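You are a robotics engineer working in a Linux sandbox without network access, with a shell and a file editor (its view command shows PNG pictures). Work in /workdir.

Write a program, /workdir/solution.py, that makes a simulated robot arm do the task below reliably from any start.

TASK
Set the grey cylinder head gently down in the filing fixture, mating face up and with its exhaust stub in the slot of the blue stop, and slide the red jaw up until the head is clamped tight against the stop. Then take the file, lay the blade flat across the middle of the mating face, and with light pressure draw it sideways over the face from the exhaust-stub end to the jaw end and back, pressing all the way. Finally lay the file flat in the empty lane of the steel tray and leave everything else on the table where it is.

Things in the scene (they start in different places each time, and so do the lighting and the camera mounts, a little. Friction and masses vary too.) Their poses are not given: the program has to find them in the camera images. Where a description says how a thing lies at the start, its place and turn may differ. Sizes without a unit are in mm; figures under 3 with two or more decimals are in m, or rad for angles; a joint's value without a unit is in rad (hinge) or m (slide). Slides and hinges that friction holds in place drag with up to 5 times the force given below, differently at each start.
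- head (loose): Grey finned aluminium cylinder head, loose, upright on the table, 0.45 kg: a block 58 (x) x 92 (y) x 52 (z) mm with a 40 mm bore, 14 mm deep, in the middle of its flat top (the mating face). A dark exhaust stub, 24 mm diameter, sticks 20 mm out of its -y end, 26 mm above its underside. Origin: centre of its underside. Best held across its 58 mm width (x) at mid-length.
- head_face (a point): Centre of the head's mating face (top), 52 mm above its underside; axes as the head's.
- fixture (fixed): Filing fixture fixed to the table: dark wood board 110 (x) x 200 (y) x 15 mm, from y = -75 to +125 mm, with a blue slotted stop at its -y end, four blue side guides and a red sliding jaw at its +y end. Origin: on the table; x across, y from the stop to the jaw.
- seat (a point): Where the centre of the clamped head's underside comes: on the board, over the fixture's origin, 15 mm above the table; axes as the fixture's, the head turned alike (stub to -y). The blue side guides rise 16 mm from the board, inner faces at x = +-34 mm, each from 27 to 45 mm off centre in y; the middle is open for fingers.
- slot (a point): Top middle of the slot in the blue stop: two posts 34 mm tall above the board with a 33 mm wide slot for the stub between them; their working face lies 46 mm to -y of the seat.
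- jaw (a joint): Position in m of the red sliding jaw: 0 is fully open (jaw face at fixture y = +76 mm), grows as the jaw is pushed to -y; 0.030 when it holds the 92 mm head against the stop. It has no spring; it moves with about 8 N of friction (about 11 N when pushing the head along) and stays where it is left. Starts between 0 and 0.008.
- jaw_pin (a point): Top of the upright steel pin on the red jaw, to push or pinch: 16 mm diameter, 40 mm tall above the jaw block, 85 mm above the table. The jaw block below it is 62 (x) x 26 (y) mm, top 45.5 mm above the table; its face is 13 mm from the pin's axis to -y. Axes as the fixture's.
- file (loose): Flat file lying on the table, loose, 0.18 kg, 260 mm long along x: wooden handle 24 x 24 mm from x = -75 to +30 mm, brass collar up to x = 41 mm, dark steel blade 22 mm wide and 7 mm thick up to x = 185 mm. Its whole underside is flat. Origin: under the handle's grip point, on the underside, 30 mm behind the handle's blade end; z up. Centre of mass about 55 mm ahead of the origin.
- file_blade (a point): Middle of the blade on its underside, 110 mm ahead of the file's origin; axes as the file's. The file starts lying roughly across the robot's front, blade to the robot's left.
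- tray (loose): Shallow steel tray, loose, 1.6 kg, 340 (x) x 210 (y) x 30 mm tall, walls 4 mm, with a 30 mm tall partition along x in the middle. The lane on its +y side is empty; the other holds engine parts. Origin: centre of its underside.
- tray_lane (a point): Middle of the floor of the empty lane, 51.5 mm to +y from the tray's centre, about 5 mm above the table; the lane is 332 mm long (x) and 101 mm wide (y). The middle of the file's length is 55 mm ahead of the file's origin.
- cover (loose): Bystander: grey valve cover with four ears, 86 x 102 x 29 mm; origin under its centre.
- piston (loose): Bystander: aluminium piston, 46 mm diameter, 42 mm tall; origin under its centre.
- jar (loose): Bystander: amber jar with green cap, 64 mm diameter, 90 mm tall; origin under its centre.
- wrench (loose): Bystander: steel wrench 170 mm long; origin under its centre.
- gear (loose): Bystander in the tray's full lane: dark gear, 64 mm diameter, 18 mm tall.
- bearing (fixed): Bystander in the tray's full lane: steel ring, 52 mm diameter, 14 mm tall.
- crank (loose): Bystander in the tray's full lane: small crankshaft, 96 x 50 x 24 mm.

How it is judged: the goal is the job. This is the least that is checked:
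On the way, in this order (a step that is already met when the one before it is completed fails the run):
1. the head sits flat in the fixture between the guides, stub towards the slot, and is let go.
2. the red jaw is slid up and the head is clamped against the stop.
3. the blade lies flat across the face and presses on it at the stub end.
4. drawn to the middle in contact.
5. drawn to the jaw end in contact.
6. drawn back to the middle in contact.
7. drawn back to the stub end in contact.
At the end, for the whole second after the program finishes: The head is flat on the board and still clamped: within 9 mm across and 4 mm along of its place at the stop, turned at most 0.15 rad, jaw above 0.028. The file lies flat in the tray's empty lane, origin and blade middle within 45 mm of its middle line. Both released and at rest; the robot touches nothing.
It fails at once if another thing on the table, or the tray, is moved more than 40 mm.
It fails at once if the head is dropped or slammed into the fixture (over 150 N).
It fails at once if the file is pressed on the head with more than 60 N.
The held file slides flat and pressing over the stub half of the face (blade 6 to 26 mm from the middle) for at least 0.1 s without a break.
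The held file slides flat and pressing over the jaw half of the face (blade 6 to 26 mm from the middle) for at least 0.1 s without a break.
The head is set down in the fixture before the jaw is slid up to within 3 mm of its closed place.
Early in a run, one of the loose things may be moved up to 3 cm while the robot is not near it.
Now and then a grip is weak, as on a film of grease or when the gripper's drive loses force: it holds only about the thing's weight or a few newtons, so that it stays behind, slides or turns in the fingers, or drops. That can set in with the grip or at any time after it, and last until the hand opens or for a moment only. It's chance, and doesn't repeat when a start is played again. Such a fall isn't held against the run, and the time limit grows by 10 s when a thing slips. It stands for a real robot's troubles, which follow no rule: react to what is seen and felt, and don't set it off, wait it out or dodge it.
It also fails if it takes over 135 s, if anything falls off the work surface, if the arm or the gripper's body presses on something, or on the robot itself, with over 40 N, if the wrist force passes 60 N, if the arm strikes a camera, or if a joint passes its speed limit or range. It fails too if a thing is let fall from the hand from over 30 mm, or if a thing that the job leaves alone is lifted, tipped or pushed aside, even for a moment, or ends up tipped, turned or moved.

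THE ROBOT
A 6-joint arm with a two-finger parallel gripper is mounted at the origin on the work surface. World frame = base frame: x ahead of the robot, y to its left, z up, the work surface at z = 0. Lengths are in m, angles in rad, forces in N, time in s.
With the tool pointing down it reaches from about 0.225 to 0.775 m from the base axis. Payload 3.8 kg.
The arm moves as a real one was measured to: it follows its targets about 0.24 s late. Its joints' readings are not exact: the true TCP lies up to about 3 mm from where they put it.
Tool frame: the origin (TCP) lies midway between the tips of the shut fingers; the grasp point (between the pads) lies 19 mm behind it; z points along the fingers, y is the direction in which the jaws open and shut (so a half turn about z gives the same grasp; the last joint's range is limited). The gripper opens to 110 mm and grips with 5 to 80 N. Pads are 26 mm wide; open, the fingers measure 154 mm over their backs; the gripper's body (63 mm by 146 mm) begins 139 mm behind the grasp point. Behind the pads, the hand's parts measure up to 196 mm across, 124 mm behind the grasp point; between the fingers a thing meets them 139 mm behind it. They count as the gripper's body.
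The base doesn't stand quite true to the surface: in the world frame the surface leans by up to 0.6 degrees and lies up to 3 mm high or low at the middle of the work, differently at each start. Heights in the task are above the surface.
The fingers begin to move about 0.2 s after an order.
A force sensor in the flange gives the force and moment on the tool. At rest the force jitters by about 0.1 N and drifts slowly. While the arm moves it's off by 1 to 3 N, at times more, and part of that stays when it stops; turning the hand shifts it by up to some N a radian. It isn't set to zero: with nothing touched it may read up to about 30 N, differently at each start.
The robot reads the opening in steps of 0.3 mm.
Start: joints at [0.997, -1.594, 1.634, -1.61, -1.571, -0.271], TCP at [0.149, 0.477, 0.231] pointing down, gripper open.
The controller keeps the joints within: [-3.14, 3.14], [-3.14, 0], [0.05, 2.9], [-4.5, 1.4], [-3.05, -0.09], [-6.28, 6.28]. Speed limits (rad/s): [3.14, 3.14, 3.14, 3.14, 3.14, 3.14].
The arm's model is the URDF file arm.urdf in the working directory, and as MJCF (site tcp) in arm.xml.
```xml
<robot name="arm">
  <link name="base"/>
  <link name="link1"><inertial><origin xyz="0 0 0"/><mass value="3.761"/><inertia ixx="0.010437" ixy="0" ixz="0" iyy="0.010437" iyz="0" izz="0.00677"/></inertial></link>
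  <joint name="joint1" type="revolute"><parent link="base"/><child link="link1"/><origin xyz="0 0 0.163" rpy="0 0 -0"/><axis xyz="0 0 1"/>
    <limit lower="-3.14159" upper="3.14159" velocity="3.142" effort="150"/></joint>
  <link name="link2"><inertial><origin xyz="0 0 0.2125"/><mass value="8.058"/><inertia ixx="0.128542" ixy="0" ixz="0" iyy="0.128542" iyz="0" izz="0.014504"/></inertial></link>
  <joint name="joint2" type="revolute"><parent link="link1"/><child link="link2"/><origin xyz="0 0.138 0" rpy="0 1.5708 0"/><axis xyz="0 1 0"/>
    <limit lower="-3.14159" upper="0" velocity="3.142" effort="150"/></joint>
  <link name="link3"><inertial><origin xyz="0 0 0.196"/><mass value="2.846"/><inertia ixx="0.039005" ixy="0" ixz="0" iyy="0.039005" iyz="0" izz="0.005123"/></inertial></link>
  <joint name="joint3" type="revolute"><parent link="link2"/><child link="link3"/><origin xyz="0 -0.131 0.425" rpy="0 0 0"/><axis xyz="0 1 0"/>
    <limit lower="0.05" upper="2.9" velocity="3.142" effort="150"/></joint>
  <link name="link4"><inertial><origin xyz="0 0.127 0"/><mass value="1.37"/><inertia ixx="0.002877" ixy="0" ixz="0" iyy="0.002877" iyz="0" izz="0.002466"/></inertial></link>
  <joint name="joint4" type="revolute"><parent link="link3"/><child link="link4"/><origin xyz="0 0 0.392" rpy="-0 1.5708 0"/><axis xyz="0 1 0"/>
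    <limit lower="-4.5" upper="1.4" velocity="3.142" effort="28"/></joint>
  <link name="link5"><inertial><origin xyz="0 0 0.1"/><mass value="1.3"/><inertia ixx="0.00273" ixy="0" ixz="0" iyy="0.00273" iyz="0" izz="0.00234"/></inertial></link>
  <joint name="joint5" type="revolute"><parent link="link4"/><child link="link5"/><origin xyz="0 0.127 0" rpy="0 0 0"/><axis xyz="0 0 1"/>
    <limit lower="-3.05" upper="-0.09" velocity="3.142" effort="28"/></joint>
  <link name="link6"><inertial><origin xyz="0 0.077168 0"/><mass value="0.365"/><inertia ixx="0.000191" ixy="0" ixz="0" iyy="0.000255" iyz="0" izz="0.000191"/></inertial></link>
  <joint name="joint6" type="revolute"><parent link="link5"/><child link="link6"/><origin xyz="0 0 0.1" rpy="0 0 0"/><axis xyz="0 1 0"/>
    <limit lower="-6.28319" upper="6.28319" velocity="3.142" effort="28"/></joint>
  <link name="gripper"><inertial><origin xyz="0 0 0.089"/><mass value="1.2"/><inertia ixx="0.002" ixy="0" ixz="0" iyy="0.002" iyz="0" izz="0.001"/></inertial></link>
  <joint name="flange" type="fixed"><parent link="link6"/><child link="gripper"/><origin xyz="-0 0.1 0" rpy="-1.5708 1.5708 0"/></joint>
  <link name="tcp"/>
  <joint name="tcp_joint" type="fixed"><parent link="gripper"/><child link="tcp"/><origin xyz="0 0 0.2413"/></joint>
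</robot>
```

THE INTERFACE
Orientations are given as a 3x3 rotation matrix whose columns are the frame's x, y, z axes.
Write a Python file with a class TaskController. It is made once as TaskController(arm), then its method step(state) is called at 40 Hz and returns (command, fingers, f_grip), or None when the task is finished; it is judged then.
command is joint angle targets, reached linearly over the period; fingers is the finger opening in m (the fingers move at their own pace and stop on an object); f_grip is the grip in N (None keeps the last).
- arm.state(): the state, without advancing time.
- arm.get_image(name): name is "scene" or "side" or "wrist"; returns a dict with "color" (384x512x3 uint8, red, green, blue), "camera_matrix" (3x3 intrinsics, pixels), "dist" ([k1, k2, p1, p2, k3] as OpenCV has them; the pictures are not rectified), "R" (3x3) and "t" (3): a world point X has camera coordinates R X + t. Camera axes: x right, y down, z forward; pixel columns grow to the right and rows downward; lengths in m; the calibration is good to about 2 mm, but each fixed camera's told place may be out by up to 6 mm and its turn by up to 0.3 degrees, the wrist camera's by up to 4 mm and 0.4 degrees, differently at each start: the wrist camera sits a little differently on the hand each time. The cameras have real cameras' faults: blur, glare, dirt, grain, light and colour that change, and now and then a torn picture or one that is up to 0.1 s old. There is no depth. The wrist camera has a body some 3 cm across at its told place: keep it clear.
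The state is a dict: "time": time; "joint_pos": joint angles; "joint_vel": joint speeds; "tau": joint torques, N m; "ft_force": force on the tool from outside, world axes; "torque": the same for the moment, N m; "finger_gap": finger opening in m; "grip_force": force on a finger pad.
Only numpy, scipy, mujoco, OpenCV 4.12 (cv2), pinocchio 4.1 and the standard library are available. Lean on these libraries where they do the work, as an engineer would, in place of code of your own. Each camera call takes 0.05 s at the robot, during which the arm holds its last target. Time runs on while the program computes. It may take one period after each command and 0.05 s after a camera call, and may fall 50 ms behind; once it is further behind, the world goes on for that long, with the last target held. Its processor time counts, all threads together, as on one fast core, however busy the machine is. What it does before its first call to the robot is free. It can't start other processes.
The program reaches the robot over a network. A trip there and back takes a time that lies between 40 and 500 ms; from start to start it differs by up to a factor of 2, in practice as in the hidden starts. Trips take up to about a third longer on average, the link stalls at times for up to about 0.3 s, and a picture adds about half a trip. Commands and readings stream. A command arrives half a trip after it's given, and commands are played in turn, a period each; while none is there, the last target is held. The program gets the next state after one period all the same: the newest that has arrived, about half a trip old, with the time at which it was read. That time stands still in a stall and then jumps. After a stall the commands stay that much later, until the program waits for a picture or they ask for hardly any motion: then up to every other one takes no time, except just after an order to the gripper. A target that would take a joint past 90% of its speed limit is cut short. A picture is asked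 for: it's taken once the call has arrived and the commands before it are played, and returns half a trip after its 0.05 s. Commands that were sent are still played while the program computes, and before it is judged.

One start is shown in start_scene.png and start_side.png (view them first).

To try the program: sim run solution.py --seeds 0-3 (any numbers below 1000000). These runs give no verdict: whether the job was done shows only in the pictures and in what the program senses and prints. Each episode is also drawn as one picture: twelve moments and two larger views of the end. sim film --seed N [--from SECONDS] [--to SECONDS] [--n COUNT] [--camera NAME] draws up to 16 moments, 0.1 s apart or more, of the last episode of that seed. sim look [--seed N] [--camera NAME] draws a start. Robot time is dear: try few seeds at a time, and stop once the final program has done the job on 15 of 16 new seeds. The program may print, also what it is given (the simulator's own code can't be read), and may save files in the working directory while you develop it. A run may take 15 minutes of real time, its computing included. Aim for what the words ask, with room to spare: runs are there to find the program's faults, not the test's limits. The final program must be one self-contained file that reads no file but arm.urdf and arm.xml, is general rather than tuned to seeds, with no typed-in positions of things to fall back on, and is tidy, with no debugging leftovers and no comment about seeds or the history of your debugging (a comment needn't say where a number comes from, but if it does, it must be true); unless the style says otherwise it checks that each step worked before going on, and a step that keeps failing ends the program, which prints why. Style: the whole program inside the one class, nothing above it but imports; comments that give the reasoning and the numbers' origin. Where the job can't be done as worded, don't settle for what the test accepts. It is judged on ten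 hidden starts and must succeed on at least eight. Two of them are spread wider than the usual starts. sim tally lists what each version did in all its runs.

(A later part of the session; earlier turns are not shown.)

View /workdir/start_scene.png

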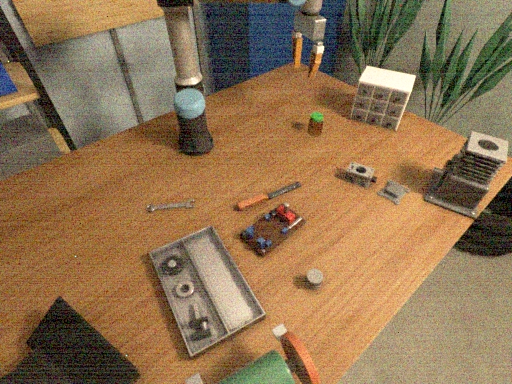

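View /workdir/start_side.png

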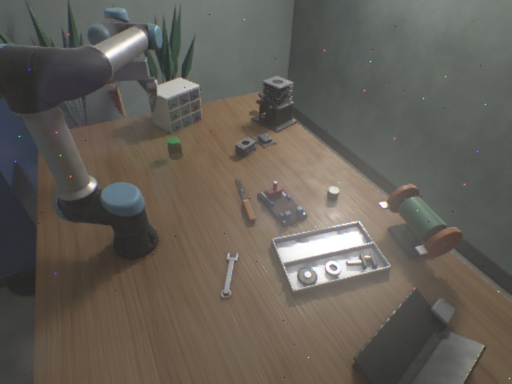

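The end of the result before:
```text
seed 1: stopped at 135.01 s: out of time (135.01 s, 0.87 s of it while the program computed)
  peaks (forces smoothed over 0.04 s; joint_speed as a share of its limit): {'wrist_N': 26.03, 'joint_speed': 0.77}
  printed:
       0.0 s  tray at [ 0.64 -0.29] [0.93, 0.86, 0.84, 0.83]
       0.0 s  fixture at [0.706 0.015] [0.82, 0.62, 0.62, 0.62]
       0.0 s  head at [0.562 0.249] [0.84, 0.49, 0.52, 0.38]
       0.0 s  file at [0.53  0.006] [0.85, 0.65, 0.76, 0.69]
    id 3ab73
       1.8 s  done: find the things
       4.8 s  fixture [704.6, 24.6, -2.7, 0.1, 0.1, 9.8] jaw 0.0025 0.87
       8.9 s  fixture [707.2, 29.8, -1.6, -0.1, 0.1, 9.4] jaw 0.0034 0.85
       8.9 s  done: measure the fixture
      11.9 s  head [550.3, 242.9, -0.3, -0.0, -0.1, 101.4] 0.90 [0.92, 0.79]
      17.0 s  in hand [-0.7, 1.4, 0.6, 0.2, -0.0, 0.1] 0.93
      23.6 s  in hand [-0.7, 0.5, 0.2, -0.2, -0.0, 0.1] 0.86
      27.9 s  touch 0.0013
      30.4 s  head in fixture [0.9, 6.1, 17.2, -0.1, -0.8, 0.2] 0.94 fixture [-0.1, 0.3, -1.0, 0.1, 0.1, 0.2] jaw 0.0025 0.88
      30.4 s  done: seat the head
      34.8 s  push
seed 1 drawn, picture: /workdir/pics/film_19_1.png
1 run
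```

```bash
cd /workdir; cat > dev/lg.py <<'E'
import sys,pickle,numpy as np
np.set_printoptions(precision=2,suppress=True,linewidth=220,threshold=100000)
ims,L,msgs=pickle.load(open(f'data/run_{sys.argv[1]}.pkl','rb'))
a,b,k=float(sys.argv[2]),float(sys.argv[3]),int(sys.argv[4])
M=L[(L[:,0]>=a)&(L[:,0]<=b)]; z=M[:4,7:13].mean(0)
print('t | cmd-start | meas-start | F | M*10 | gap grip ; start',M[0,1:4]*1e3)
for r in M[::k]: print(f'{r[0]:6.2f}',(r[1:4]-M[0,1:4])*1e3,(r[4:7]-M[0,1:4])*1e3,(r[7:10]-z[:3]).round(1),(r[10:13]-z[3:])*10,f'{r[13]*1e3:.1f} {r[14]:.1f}')
E
python dev/lg.py 3ab73 34.5 50 10;python dev/lg.py 3ab73 60 120 400; python dev/lg.py 3ab73 24.8 29 4
```

View /workdir/pics/film_19_1.png

```text
t | cmd-start | meas-start | F | M*10 | gap grip ; start [687.48 136.11  52.86]
 34.52 [0. 0. 0.] [0.26 0.87 0.75] [ 0.1  0.1 -0.1] [-0.04 -0.04  0.  ] 0.5 3.9
 34.85 [ 0.06 -0.37  0.  ] [0.26 0.88 0.73] [ 0.1  0.  -0.1] [ 0.05 -0.07  0.06] 0.5 3.9
 35.04 [ 0.27 -1.6   0.  ] [0.26 0.87 0.75] [ 0.2  0.1 -0.3] [0.07 0.02 0.08] 0.5 3.9
 35.35 [ 0.48 -2.83  0.  ] [0.27 0.81 0.73] [ 0.2  0.1 -0.3] [0.31 0.11 0.05] 0.5 3.9
 35.60 [ 0.58 -3.45  0.  ] [0.32 0.56 0.76] [-0.3  1.6  0.5] [ 5.13  1.14 -0.11] 0.5 4.7
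 35.81 [ 0.65 -3.82  0.  ] [0.38 0.19 0.79] [-1.1  5.   1. ] [15.06  3.55 -0.16] 0.5 6.4
 36.08 [ 0.8  -4.73  0.  ] [ 0.53 -0.72  0.8 ] [-1.4  6.4  1.1] [19.89  4.37 -0.19] 0.5 7.1
 36.32 [ 0.93 -5.47  0.  ] [ 0.66 -1.46  0.8 ] [-1.6  6.5  0.7] [19.96  4.21 -0.22] 0.5 7.1
 36.57 [ 1.03 -6.08  0.  ] [ 0.77 -2.07  0.8 ] [-1.3  6.7  0.9] [20.09  4.07 -0.17] 0.5 7.1
 36.83 [ 1.17 -6.91  0.  ] [ 0.92 -2.9   0.8 ] [-1.6  6.4  0.9] [20.11  3.8  -0.18] 0.5 7.1
 37.08 [ 1.28 -7.58  0.  ] [ 1.04 -3.57  0.8 ] [-1.2  6.6  1.2] [20.09  3.82 -0.14] 0.5 7.1
 37.35 [ 1.43 -8.46  0.  ] [ 1.19 -4.45  0.8 ] [-1.   6.6  0.8] [20.19  3.56 -0.09] 0.5 7.1
 37.54 [ 1.52 -9.    0.  ] [ 1.29 -4.98  0.8 ] [-1.1  6.7  0.5] [20.08  3.53 -0.19] 0.5 7.1
 37.85 [ 1.65 -9.75  0.  ] [ 1.42 -5.77  0.8 ] [-1.2  6.8  0.7] [20.09  3.27 -0.2 ] 0.5 7.1
 38.08 [  1.79 -10.56   0.  ] [ 1.56 -6.55  0.8 ] [-1.1  7.   0.5] [20.2   3.15 -0.11] 0.5 7.1
 38.27 [  1.87 -11.03   0.  ] [ 1.65 -7.01  0.81] [-1.   6.8  0.6] [20.18  3.07 -0.22] 0.5 7.1
 38.60 [  2.01 -11.89   0.  ] [ 1.84 -8.12  0.81] [-0.9  7.   0.6] [20.27  2.83 -0.03] 0.5 7.1
 38.82 [  2.16 -12.73   0.  ] [ 1.94 -8.71  0.8 ] [-0.8  6.6  0.9] [20.23  2.78 -0.13] 0.5 7.1
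 38.92 [  2.19 -12.92   0.  ] [ 1.97 -8.9   0.79] [-0.9  7.   0.5] [20.2   2.76 -0.06] 0.5 7.1
 39.31 [  2.35 -13.91   0.  ] [ 2.15 -9.89  0.8 ] [-0.8  7.1  0.7] [20.33  2.57 -0.08] 0.5 7.1
 39.60 [  2.48 -14.63   0.  ] [  2.28 -10.61   0.8 ] [-0.9  6.5  0.7] [20.35  2.41 -0.18] 0.5 7.1
 39.84 [  2.57 -15.2    0.  ] [  2.38 -11.18   0.79] [-0.8  7.3  0.6] [20.46  2.32  0.04] 0.5 7.1
 40.04 [  2.7  -15.95   0.  ] [  2.51 -11.93   0.81] [-0.7  6.6  0.3] [20.38  2.1  -0.15] 0.5 7.1
 40.30 [  2.83 -16.69   0.  ] [  2.64 -12.66   0.8 ] [-0.8  6.9  0.3] [20.41  2.05 -0.14] 0.5 7.1
 40.60 [  2.95 -17.41   0.  ] [  2.77 -13.39   0.8 ] [-0.6  7.1  0.6] [20.45  1.87 -0.04] 0.5 7.1
 40.83 [  3.09 -18.26   0.  ] [  2.92 -14.23   0.81] [-0.7  7.3  0.4] [20.4   1.73 -0.07] 0.5 7.1
 41.09 [  3.2  -18.92   0.  ] [  3.04 -14.89   0.81] [-0.1  7.4  0.3] [20.59  1.57 -0.06] 0.5 7.1
 41.31 [  3.3  -19.51   0.  ] [  3.14 -15.49   0.82] [-0.1  7.   0.5] [20.53  1.5  -0.02] 0.5 7.1
 41.56 [  3.42 -20.19   0.  ] [  3.28 -16.27   0.8 ] [-0.3  7.2  0.8] [20.65  1.34 -0.06] 0.5 7.1
 41.80 [  3.56 -21.04   0.  ] [  3.41 -17.01   0.8 ] [-0.6  7.   0.9] [20.56  1.1  -0.03] 0.5 7.1
 42.10 [  3.67 -21.68   0.  ] [  3.52 -17.65   0.8 ] [-0.4  6.9  0.6] [20.62  1.   -0.04] 0.5 7.1
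 42.31 [  3.78 -22.34   0.  ] [  3.64 -18.31   0.8 ] [0.1 6.7 0.8] [20.61  0.89  0.02] 0.5 7.1
 42.56 [  3.91 -23.09   0.  ] [  3.78 -19.1    0.8 ] [-0.6  6.9  0.5] [20.66  0.69 -0.04] 0.5 7.1
 42.79 [  4.03 -23.81   0.  ] [  3.89 -19.78   0.81] [-0.6  6.8  0.1] [20.72  0.47  0.08] 0.5 7.1
 43.10 [  4.12 -24.34   0.  ] [  4.02 -20.51   0.81] [-0.6  7.   0.2] [20.79  0.51 -0.03] 0.5 7.0
 43.34 [  4.3  -25.41   0.  ] [  4.18 -21.38   0.8 ] [-0.5  7.3  0.3] [20.82  0.18 -0.03] 0.5 7.0
 43.58 [  4.36 -25.75   0.  ] [  4.24 -21.72   0.81] [-0.3  8.1  0.1] [24.43  0.89  0.04] 0.5 7.6
 43.81 [  4.44 -26.25   0.  ] [  4.32 -22.21   0.81] [-0.   8.1  0.3] [24.71  0.87  0.03] 0.5 7.7
 44.08 [  4.6 -27.2   0. ] [  4.49 -23.16   0.82] [-0.3  7.9  0.8] [24.58  0.67 -0.07] 0.5 7.6
 44.26 [  4.67 -27.58   0.  ] [  4.56 -23.54   0.81] [-0.2  8.2  0.6] [24.62  0.56  0.05] 0.5 7.6
 44.52 [  4.78 -28.25   0.  ] [  4.68 -24.21   0.81] [-0.3  8.4  0.6] [24.82  0.42  0.03] 0.5 7.6
 44.83 [  4.93 -29.11   0.  ] [  4.83 -25.07   0.81] [-0.2  8.   0.3] [24.57  0.27  0.01] 0.5 7.6
 45.07 [  4.99 -29.47   0.  ] [  4.89 -25.43   0.81] [-0.2  8.2  0.4] [24.82  0.24  0.09] 0.5 7.6
 45.33 [  5.16 -30.46   0.  ] [  5.06 -26.42   0.81] [-0.5  8.2  0.4] [24.6  -0.05  0.05] 0.5 7.6
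 45.53 [  5.24 -30.93   0.  ] [  5.15 -26.89   0.82] [0.2 8.  0.3] [24.71 -0.09  0.03] 0.5 7.6
 45.85 [  5.3  -31.31   0.  ] [  5.23 -27.27   0.83] [-0.5  9.9  0.4] [29.56  0.76  0.01] 0.5 8.4
 46.10 [  5.35 -31.63   0.  ] [  5.29 -27.58   0.82] [-0.8 13.6  1. ] [41.04  3.17 -0.11] 0.5 10.2
 46.31 [  5.37 -31.73   0.  ] [  5.3  -27.68   0.82] [-2.  14.3  1.4] [45.08  4.01 -0.09] 0.5 10.8
 46.60 [  5.39 -31.84   0.  ] [  5.31 -27.8    0.83] [-1.7 16.1  1.6] [49.76  4.98 -0.12] 0.5 11.6
 46.81 [  5.41 -31.92   0.  ] [  5.33 -27.88   0.82] [-1.9 17.3  1.8] [52.64  5.63 -0.21] 0.5 12.1
 47.07 [  5.41 -31.97   0.  ] [  5.34 -27.92   0.84] [-2.4 17.5  1.8] [54.7   6.   -0.21] 0.5 12.4
 47.30 [  5.42 -31.99   0.  ] [  5.34 -27.94   0.82] [-2.4 17.7  1.6] [55.71  6.36 -0.19] 0.5 12.6
 47.56 [  5.42 -32.01   0.  ] [  5.34 -27.97   0.82] [-2.  18.5  1.6] [56.54  6.41 -0.22] 0.5 12.7
 47.84 [  5.42 -32.03   0.  ] [  5.35 -27.99   0.82] [-2.1 18.6  2. ] [57.28  6.57 -0.19] 0.5 12.8
 48.10 [  5.43 -32.04   0.  ] [  5.34 -27.99   0.82] [-2.5 18.9  2.1] [57.67  6.66 -0.21] 0.5 12.9
 48.27 [  5.43 -32.04   0.  ] [  5.34 -27.99   0.81] [-2.3 18.4  2. ] [57.73  6.7  -0.18] 0.5 12.9
 48.60 [  5.43 -32.05   0.  ] [  5.34 -27.99   0.83] [-2.3 18.7  2.2] [58.07  6.83 -0.19] 0.5 12.9
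 48.85 [  5.43 -32.05   0.  ] [  5.35 -28.01   0.83] [-2.2 18.8  2. ] [58.03  6.84 -0.16] 0.5 12.9
 49.09 [  5.43 -32.05   0.  ] [  5.35 -28.01   0.84] [-2.3 19.   2.4] [58.33  6.89 -0.19] 0.5 13.0
 49.28 [  5.43 -32.06   0.  ] [  5.34 -28.02   0.82] [-2.4 19.   2.1] [58.39  6.86 -0.19] 0.5 13.0
 49.58 [  5.43 -32.06   0.  ] [  5.34 -28.01   0.82] [-2.  18.9  2.1] [58.39  6.74 -0.19] 0.5 13.0
 49.84 [  5.43 -32.06   0.  ] [  5.34 -28.     0.82] [-2.1 19.   2.3] [58.4   6.91 -0.22] 0.5 13.0
t | cmd-start | meas-start | F | M*10 | gap grip ; start [692.91 104.04  52.86]
 60.02 [0. 0. 0.] [-0.08  4.06  0.83] [ 0.1 -0.3  0.3] [-0.   -0.12  0.03] 0.5 13.0
 70.04 [0. 0. 0.] [-0.08  4.07  0.82] [ 0.4 -0.1 -0.2] [0.07 0.01 0.16] 0.5 13.0
 80.04 [0. 0. 0.] [-0.08  4.06  0.82] [ 0.  -0.1 -0. ] [-0.04  0.02  0.09] 0.5 13.0
 90.05 [0. 0. 0.] [-0.09  4.06  0.83] [ 0.1 -0.1 -0.1] [-0.04  0.02  0.08] 0.5 13.0
100.02 [0. 0. 0.] [-0.08  4.07  0.83] [ 0.3  0.  -0.3] [0.03 0.03 0.02] 0.5 13.0
110.04 [0. 0. 0.] [-0.08  4.06  0.83] [ 0.2  0.1 -0.1] [-0.06  0.11 -0.04] 0.5 13.0
t | cmd-start | meas-start | F | M*10 | gap grip ; start [704.92  33.11  31.41]
 24.82 [0. 0. 0.] [-0.34  0.05 32.86] [-0.   0.  -0.1] [ 0.06 -0.05  0.03] 56.9 25.0
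 24.97 [ 0.    0.   -0.55] [-0.28  0.04 31.77] [ 0.2 -0.1 -0.2] [ 0.04 -0.   -0.1 ] 56.9 25.0
 25.02 [ 0.    0.   -0.55] [-0.25  0.03 30.4 ] [ 0.4 -0.1  0.4] [-0.04 -0.11 -0.08] 56.9 25.0
 25.12 [ 0.    0.   -0.55] [-0.23  0.03 26.77] [ 0.3 -0.2  0.7] [-0.02  0.04  0.06] 56.9 25.0
 25.30 [ 0.    0.   -0.55] [-0.27  0.05 16.29] [0.2 0.1 0.1] [ 0.01 -0.12  0.01] 56.9 25.0
 25.42 [ 0.    0.   -0.55] [-0.33  0.06  9.22] [-0.6  0.2 -0. ] [-0.13 -0.02 -0.09] 56.9 25.0
 25.52 [ 0.    0.   -0.55] [-0.37  0.05  4.44] [-0.3  0.1 -1.3] [-0.04  0.03 -0.09] 56.9 25.0
 25.62 [ 0.    0.   -0.55] [-0.43  0.05  1.48] [ 0.1  0.2 -0.7] [-0.08  0.04  0.08] 56.9 25.0
 25.73 [ 0.    0.   -0.55] [-0.41  0.05 -0.01] [ 0.3  0.  -0.3] [-0.14 -0.04  0.05] 56.9 25.0
 25.82 [ 0.    0.   -0.55] [-0.4   0.06 -0.63] [ 0.1 -0.1 -0.1] [-0.06 -0.13  0.03] 56.9 25.0
 25.94 [ 0.    0.   -0.75] [-0.38  0.06 -0.91] [0.1 0.1 0.1] [-0.12 -0.01  0.01] 56.9 25.0
 26.02 [ 0.    0.   -1.15] [-0.37  0.05 -1.01] [ 0.1  0.1 -0.4] [-0.03 -0.1   0.04] 56.9 25.0
 26.12 [ 0.    0.   -1.55] [-0.36  0.05 -1.05] [ 0.3  0.4 -0.2] [-0.05 -0.01  0.  ] 56.9 25.0
 26.24 [ 0.    0.   -1.95] [-0.37  0.06 -1.08] [ 0.3  0.  -0.4] [-0.04 -0.09 -0.02] 56.9 25.0
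 26.32 [ 0.    0.   -2.35] [-0.37  0.06 -1.09] [ 0.2 -0.1 -0.1] [0.   0.06 0.01] 56.9 25.0
 26.39 [ 0.    0.   -2.75] [-0.37  0.04 -1.11] [ 0.  -0.  -0.2] [-0.01 -0.03 -0.04] 56.9 25.0
 26.48 [ 0.    0.   -3.15] [-0.36  0.05 -1.2 ] [0.2 0.1 0. ] [-0.12 -0.06 -0.02] 56.9 25.0
 26.56 [ 0.    0.   -3.36] [-0.36  0.05 -1.36] [-0.1 -0.2 -0.5] [-0.08  0.02  0.04] 56.9 25.0
 26.70 [ 0.    0.   -3.69] [-0.37  0.05 -1.77] [-0.  -0.  -0.2] [-0.07  0.   -0.11] 56.9 25.0
 26.80 [ 0.    0.   -4.09] [-0.37  0.05 -2.1 ] [-0.3 -0.4  0.1] [-0.14  0.02 -0.09] 56.9 25.0
 26.80 [ 0.   0.  -4.1] [-0.37  0.05 -2.1 ] [-0.3 -0.4  0.1] [-0.14  0.02 -0.09] 56.9 25.0
 26.97 [ 0.   0.  -4.5] [-0.37  0.05 -2.71] [-0.3 -0.1 -0.3] [-0.05 -0.09 -0.11] 56.9 25.0
 27.05 [ 0.   0.  -4.9] [-0.37  0.05 -3.04] [-0.2  0.1  0.2] [-0.03  0.   -0.02] 56.9 25.0
 27.21 [ 0.   0.  -5.3] [-0.38  0.06 -3.56] [-0.  -0.4 -0.6] [-0.01 -0.03 -0.06] 56.9 25.0
 27.33 [ 0.   0.  -5.7] [-0.36  0.05 -3.84] [-0.  -0.3 -0.3] [ 0.04  0.02 -0.05] 56.9 25.0
 27.43 [ 0.   0.  -6.1] [-0.37  0.05 -4.17] [-0.2 -0.1 -0.4] [ 0.01 -0.08 -0.02] 56.9 25.0
 27.52 [ 0.    0.   -6.41] [-0.37  0.05 -4.41] [-0.1 -0.3 -0.2] [-0.08 -0.01 -0.02] 56.9 25.0
 27.61 [ 0.    0.   -6.71] [-0.37  0.06 -4.71] [ 0.2 -0.  -0.2] [-0.06 -0.06 -0.07] 56.9 25.0
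 27.68 [ 0.    0.   -6.89] [-0.36  0.05 -4.89] [-0.5 -0.1  0.7] [ 0.08  0.53 -0.09] 56.9 25.0
 27.84 [ 0.   0.  -7.1] [-0.28  0.07 -5.15] [-0.4  0.4  2. ] [ 0.5   1.58 -0.24] 56.9 25.0
 27.93 [ 0.    0.   -5.27] [-0.21  0.08 -5.29] [-0.9  0.7  4.7] [ 0.43  4.45 -0.31] 56.9 25.0
 28.02 [ 0.    0.   -5.27] [-0.11  0.04 -5.36] [-1.8  0.7  7.2] [ 0.43  7.16 -0.18] 56.9 25.0
 28.09 [ 0.    0.   -5.27] [-0.04  0.04 -5.42] [-2.4  0.5  9.6] [ 0.6   9.23 -0.15] 56.9 25.0
 28.18 [ 0.    0.   -5.27] [ 0.07  0.01 -5.49] [-2.8  0.3 12. ] [ 0.75 11.81 -0.18] 56.9 25.0
 28.32 [ 0.    0.   -5.27] [ 0.25 -0.01 -5.61] [-3.7  0.4 16. ] [ 0.87 15.63 -0.07] 56.9 25.0
 28.42 [ 0.    0.   -5.27] [ 0.32 -0.02 -5.62] [-3.9  0.6 16.2] [ 0.91 15.64 -0.08] 56.9 25.0
 28.47 [ 0.    0.   -5.27] [ 0.29 -0.01 -5.52] [-2.1  0.4 12.3] [ 0.43  9.63 -0.01] 56.9 25.0
 28.57 [ 0.    0.   -5.27] [ 0.22 -0.01 -5.4 ] [ 0.2 -0.1  7.1] [ 0.15  1.45 -0.08] 57.4 11.8
 28.72 [ 0.    0.   -4.69] [ 0.02 -0.01 -5.45] [ 0.1 -0.3  4.3] [-0.01 -0.06  0.02] 72.1 0.0
 28.80 [0.   0.   6.19] [ 0.01 -0.   -5.37] [-0.1 -0.1  4.3] [ 0.1  -0.04 -0.08] 72.6 0.0
 28.94 [ 0.    0.   31.63] [ 0.  -0.  -5.3] [ 0.4 -0.2  4.2] [-0.01 -0.07  0.04] 72.9 0.0
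```

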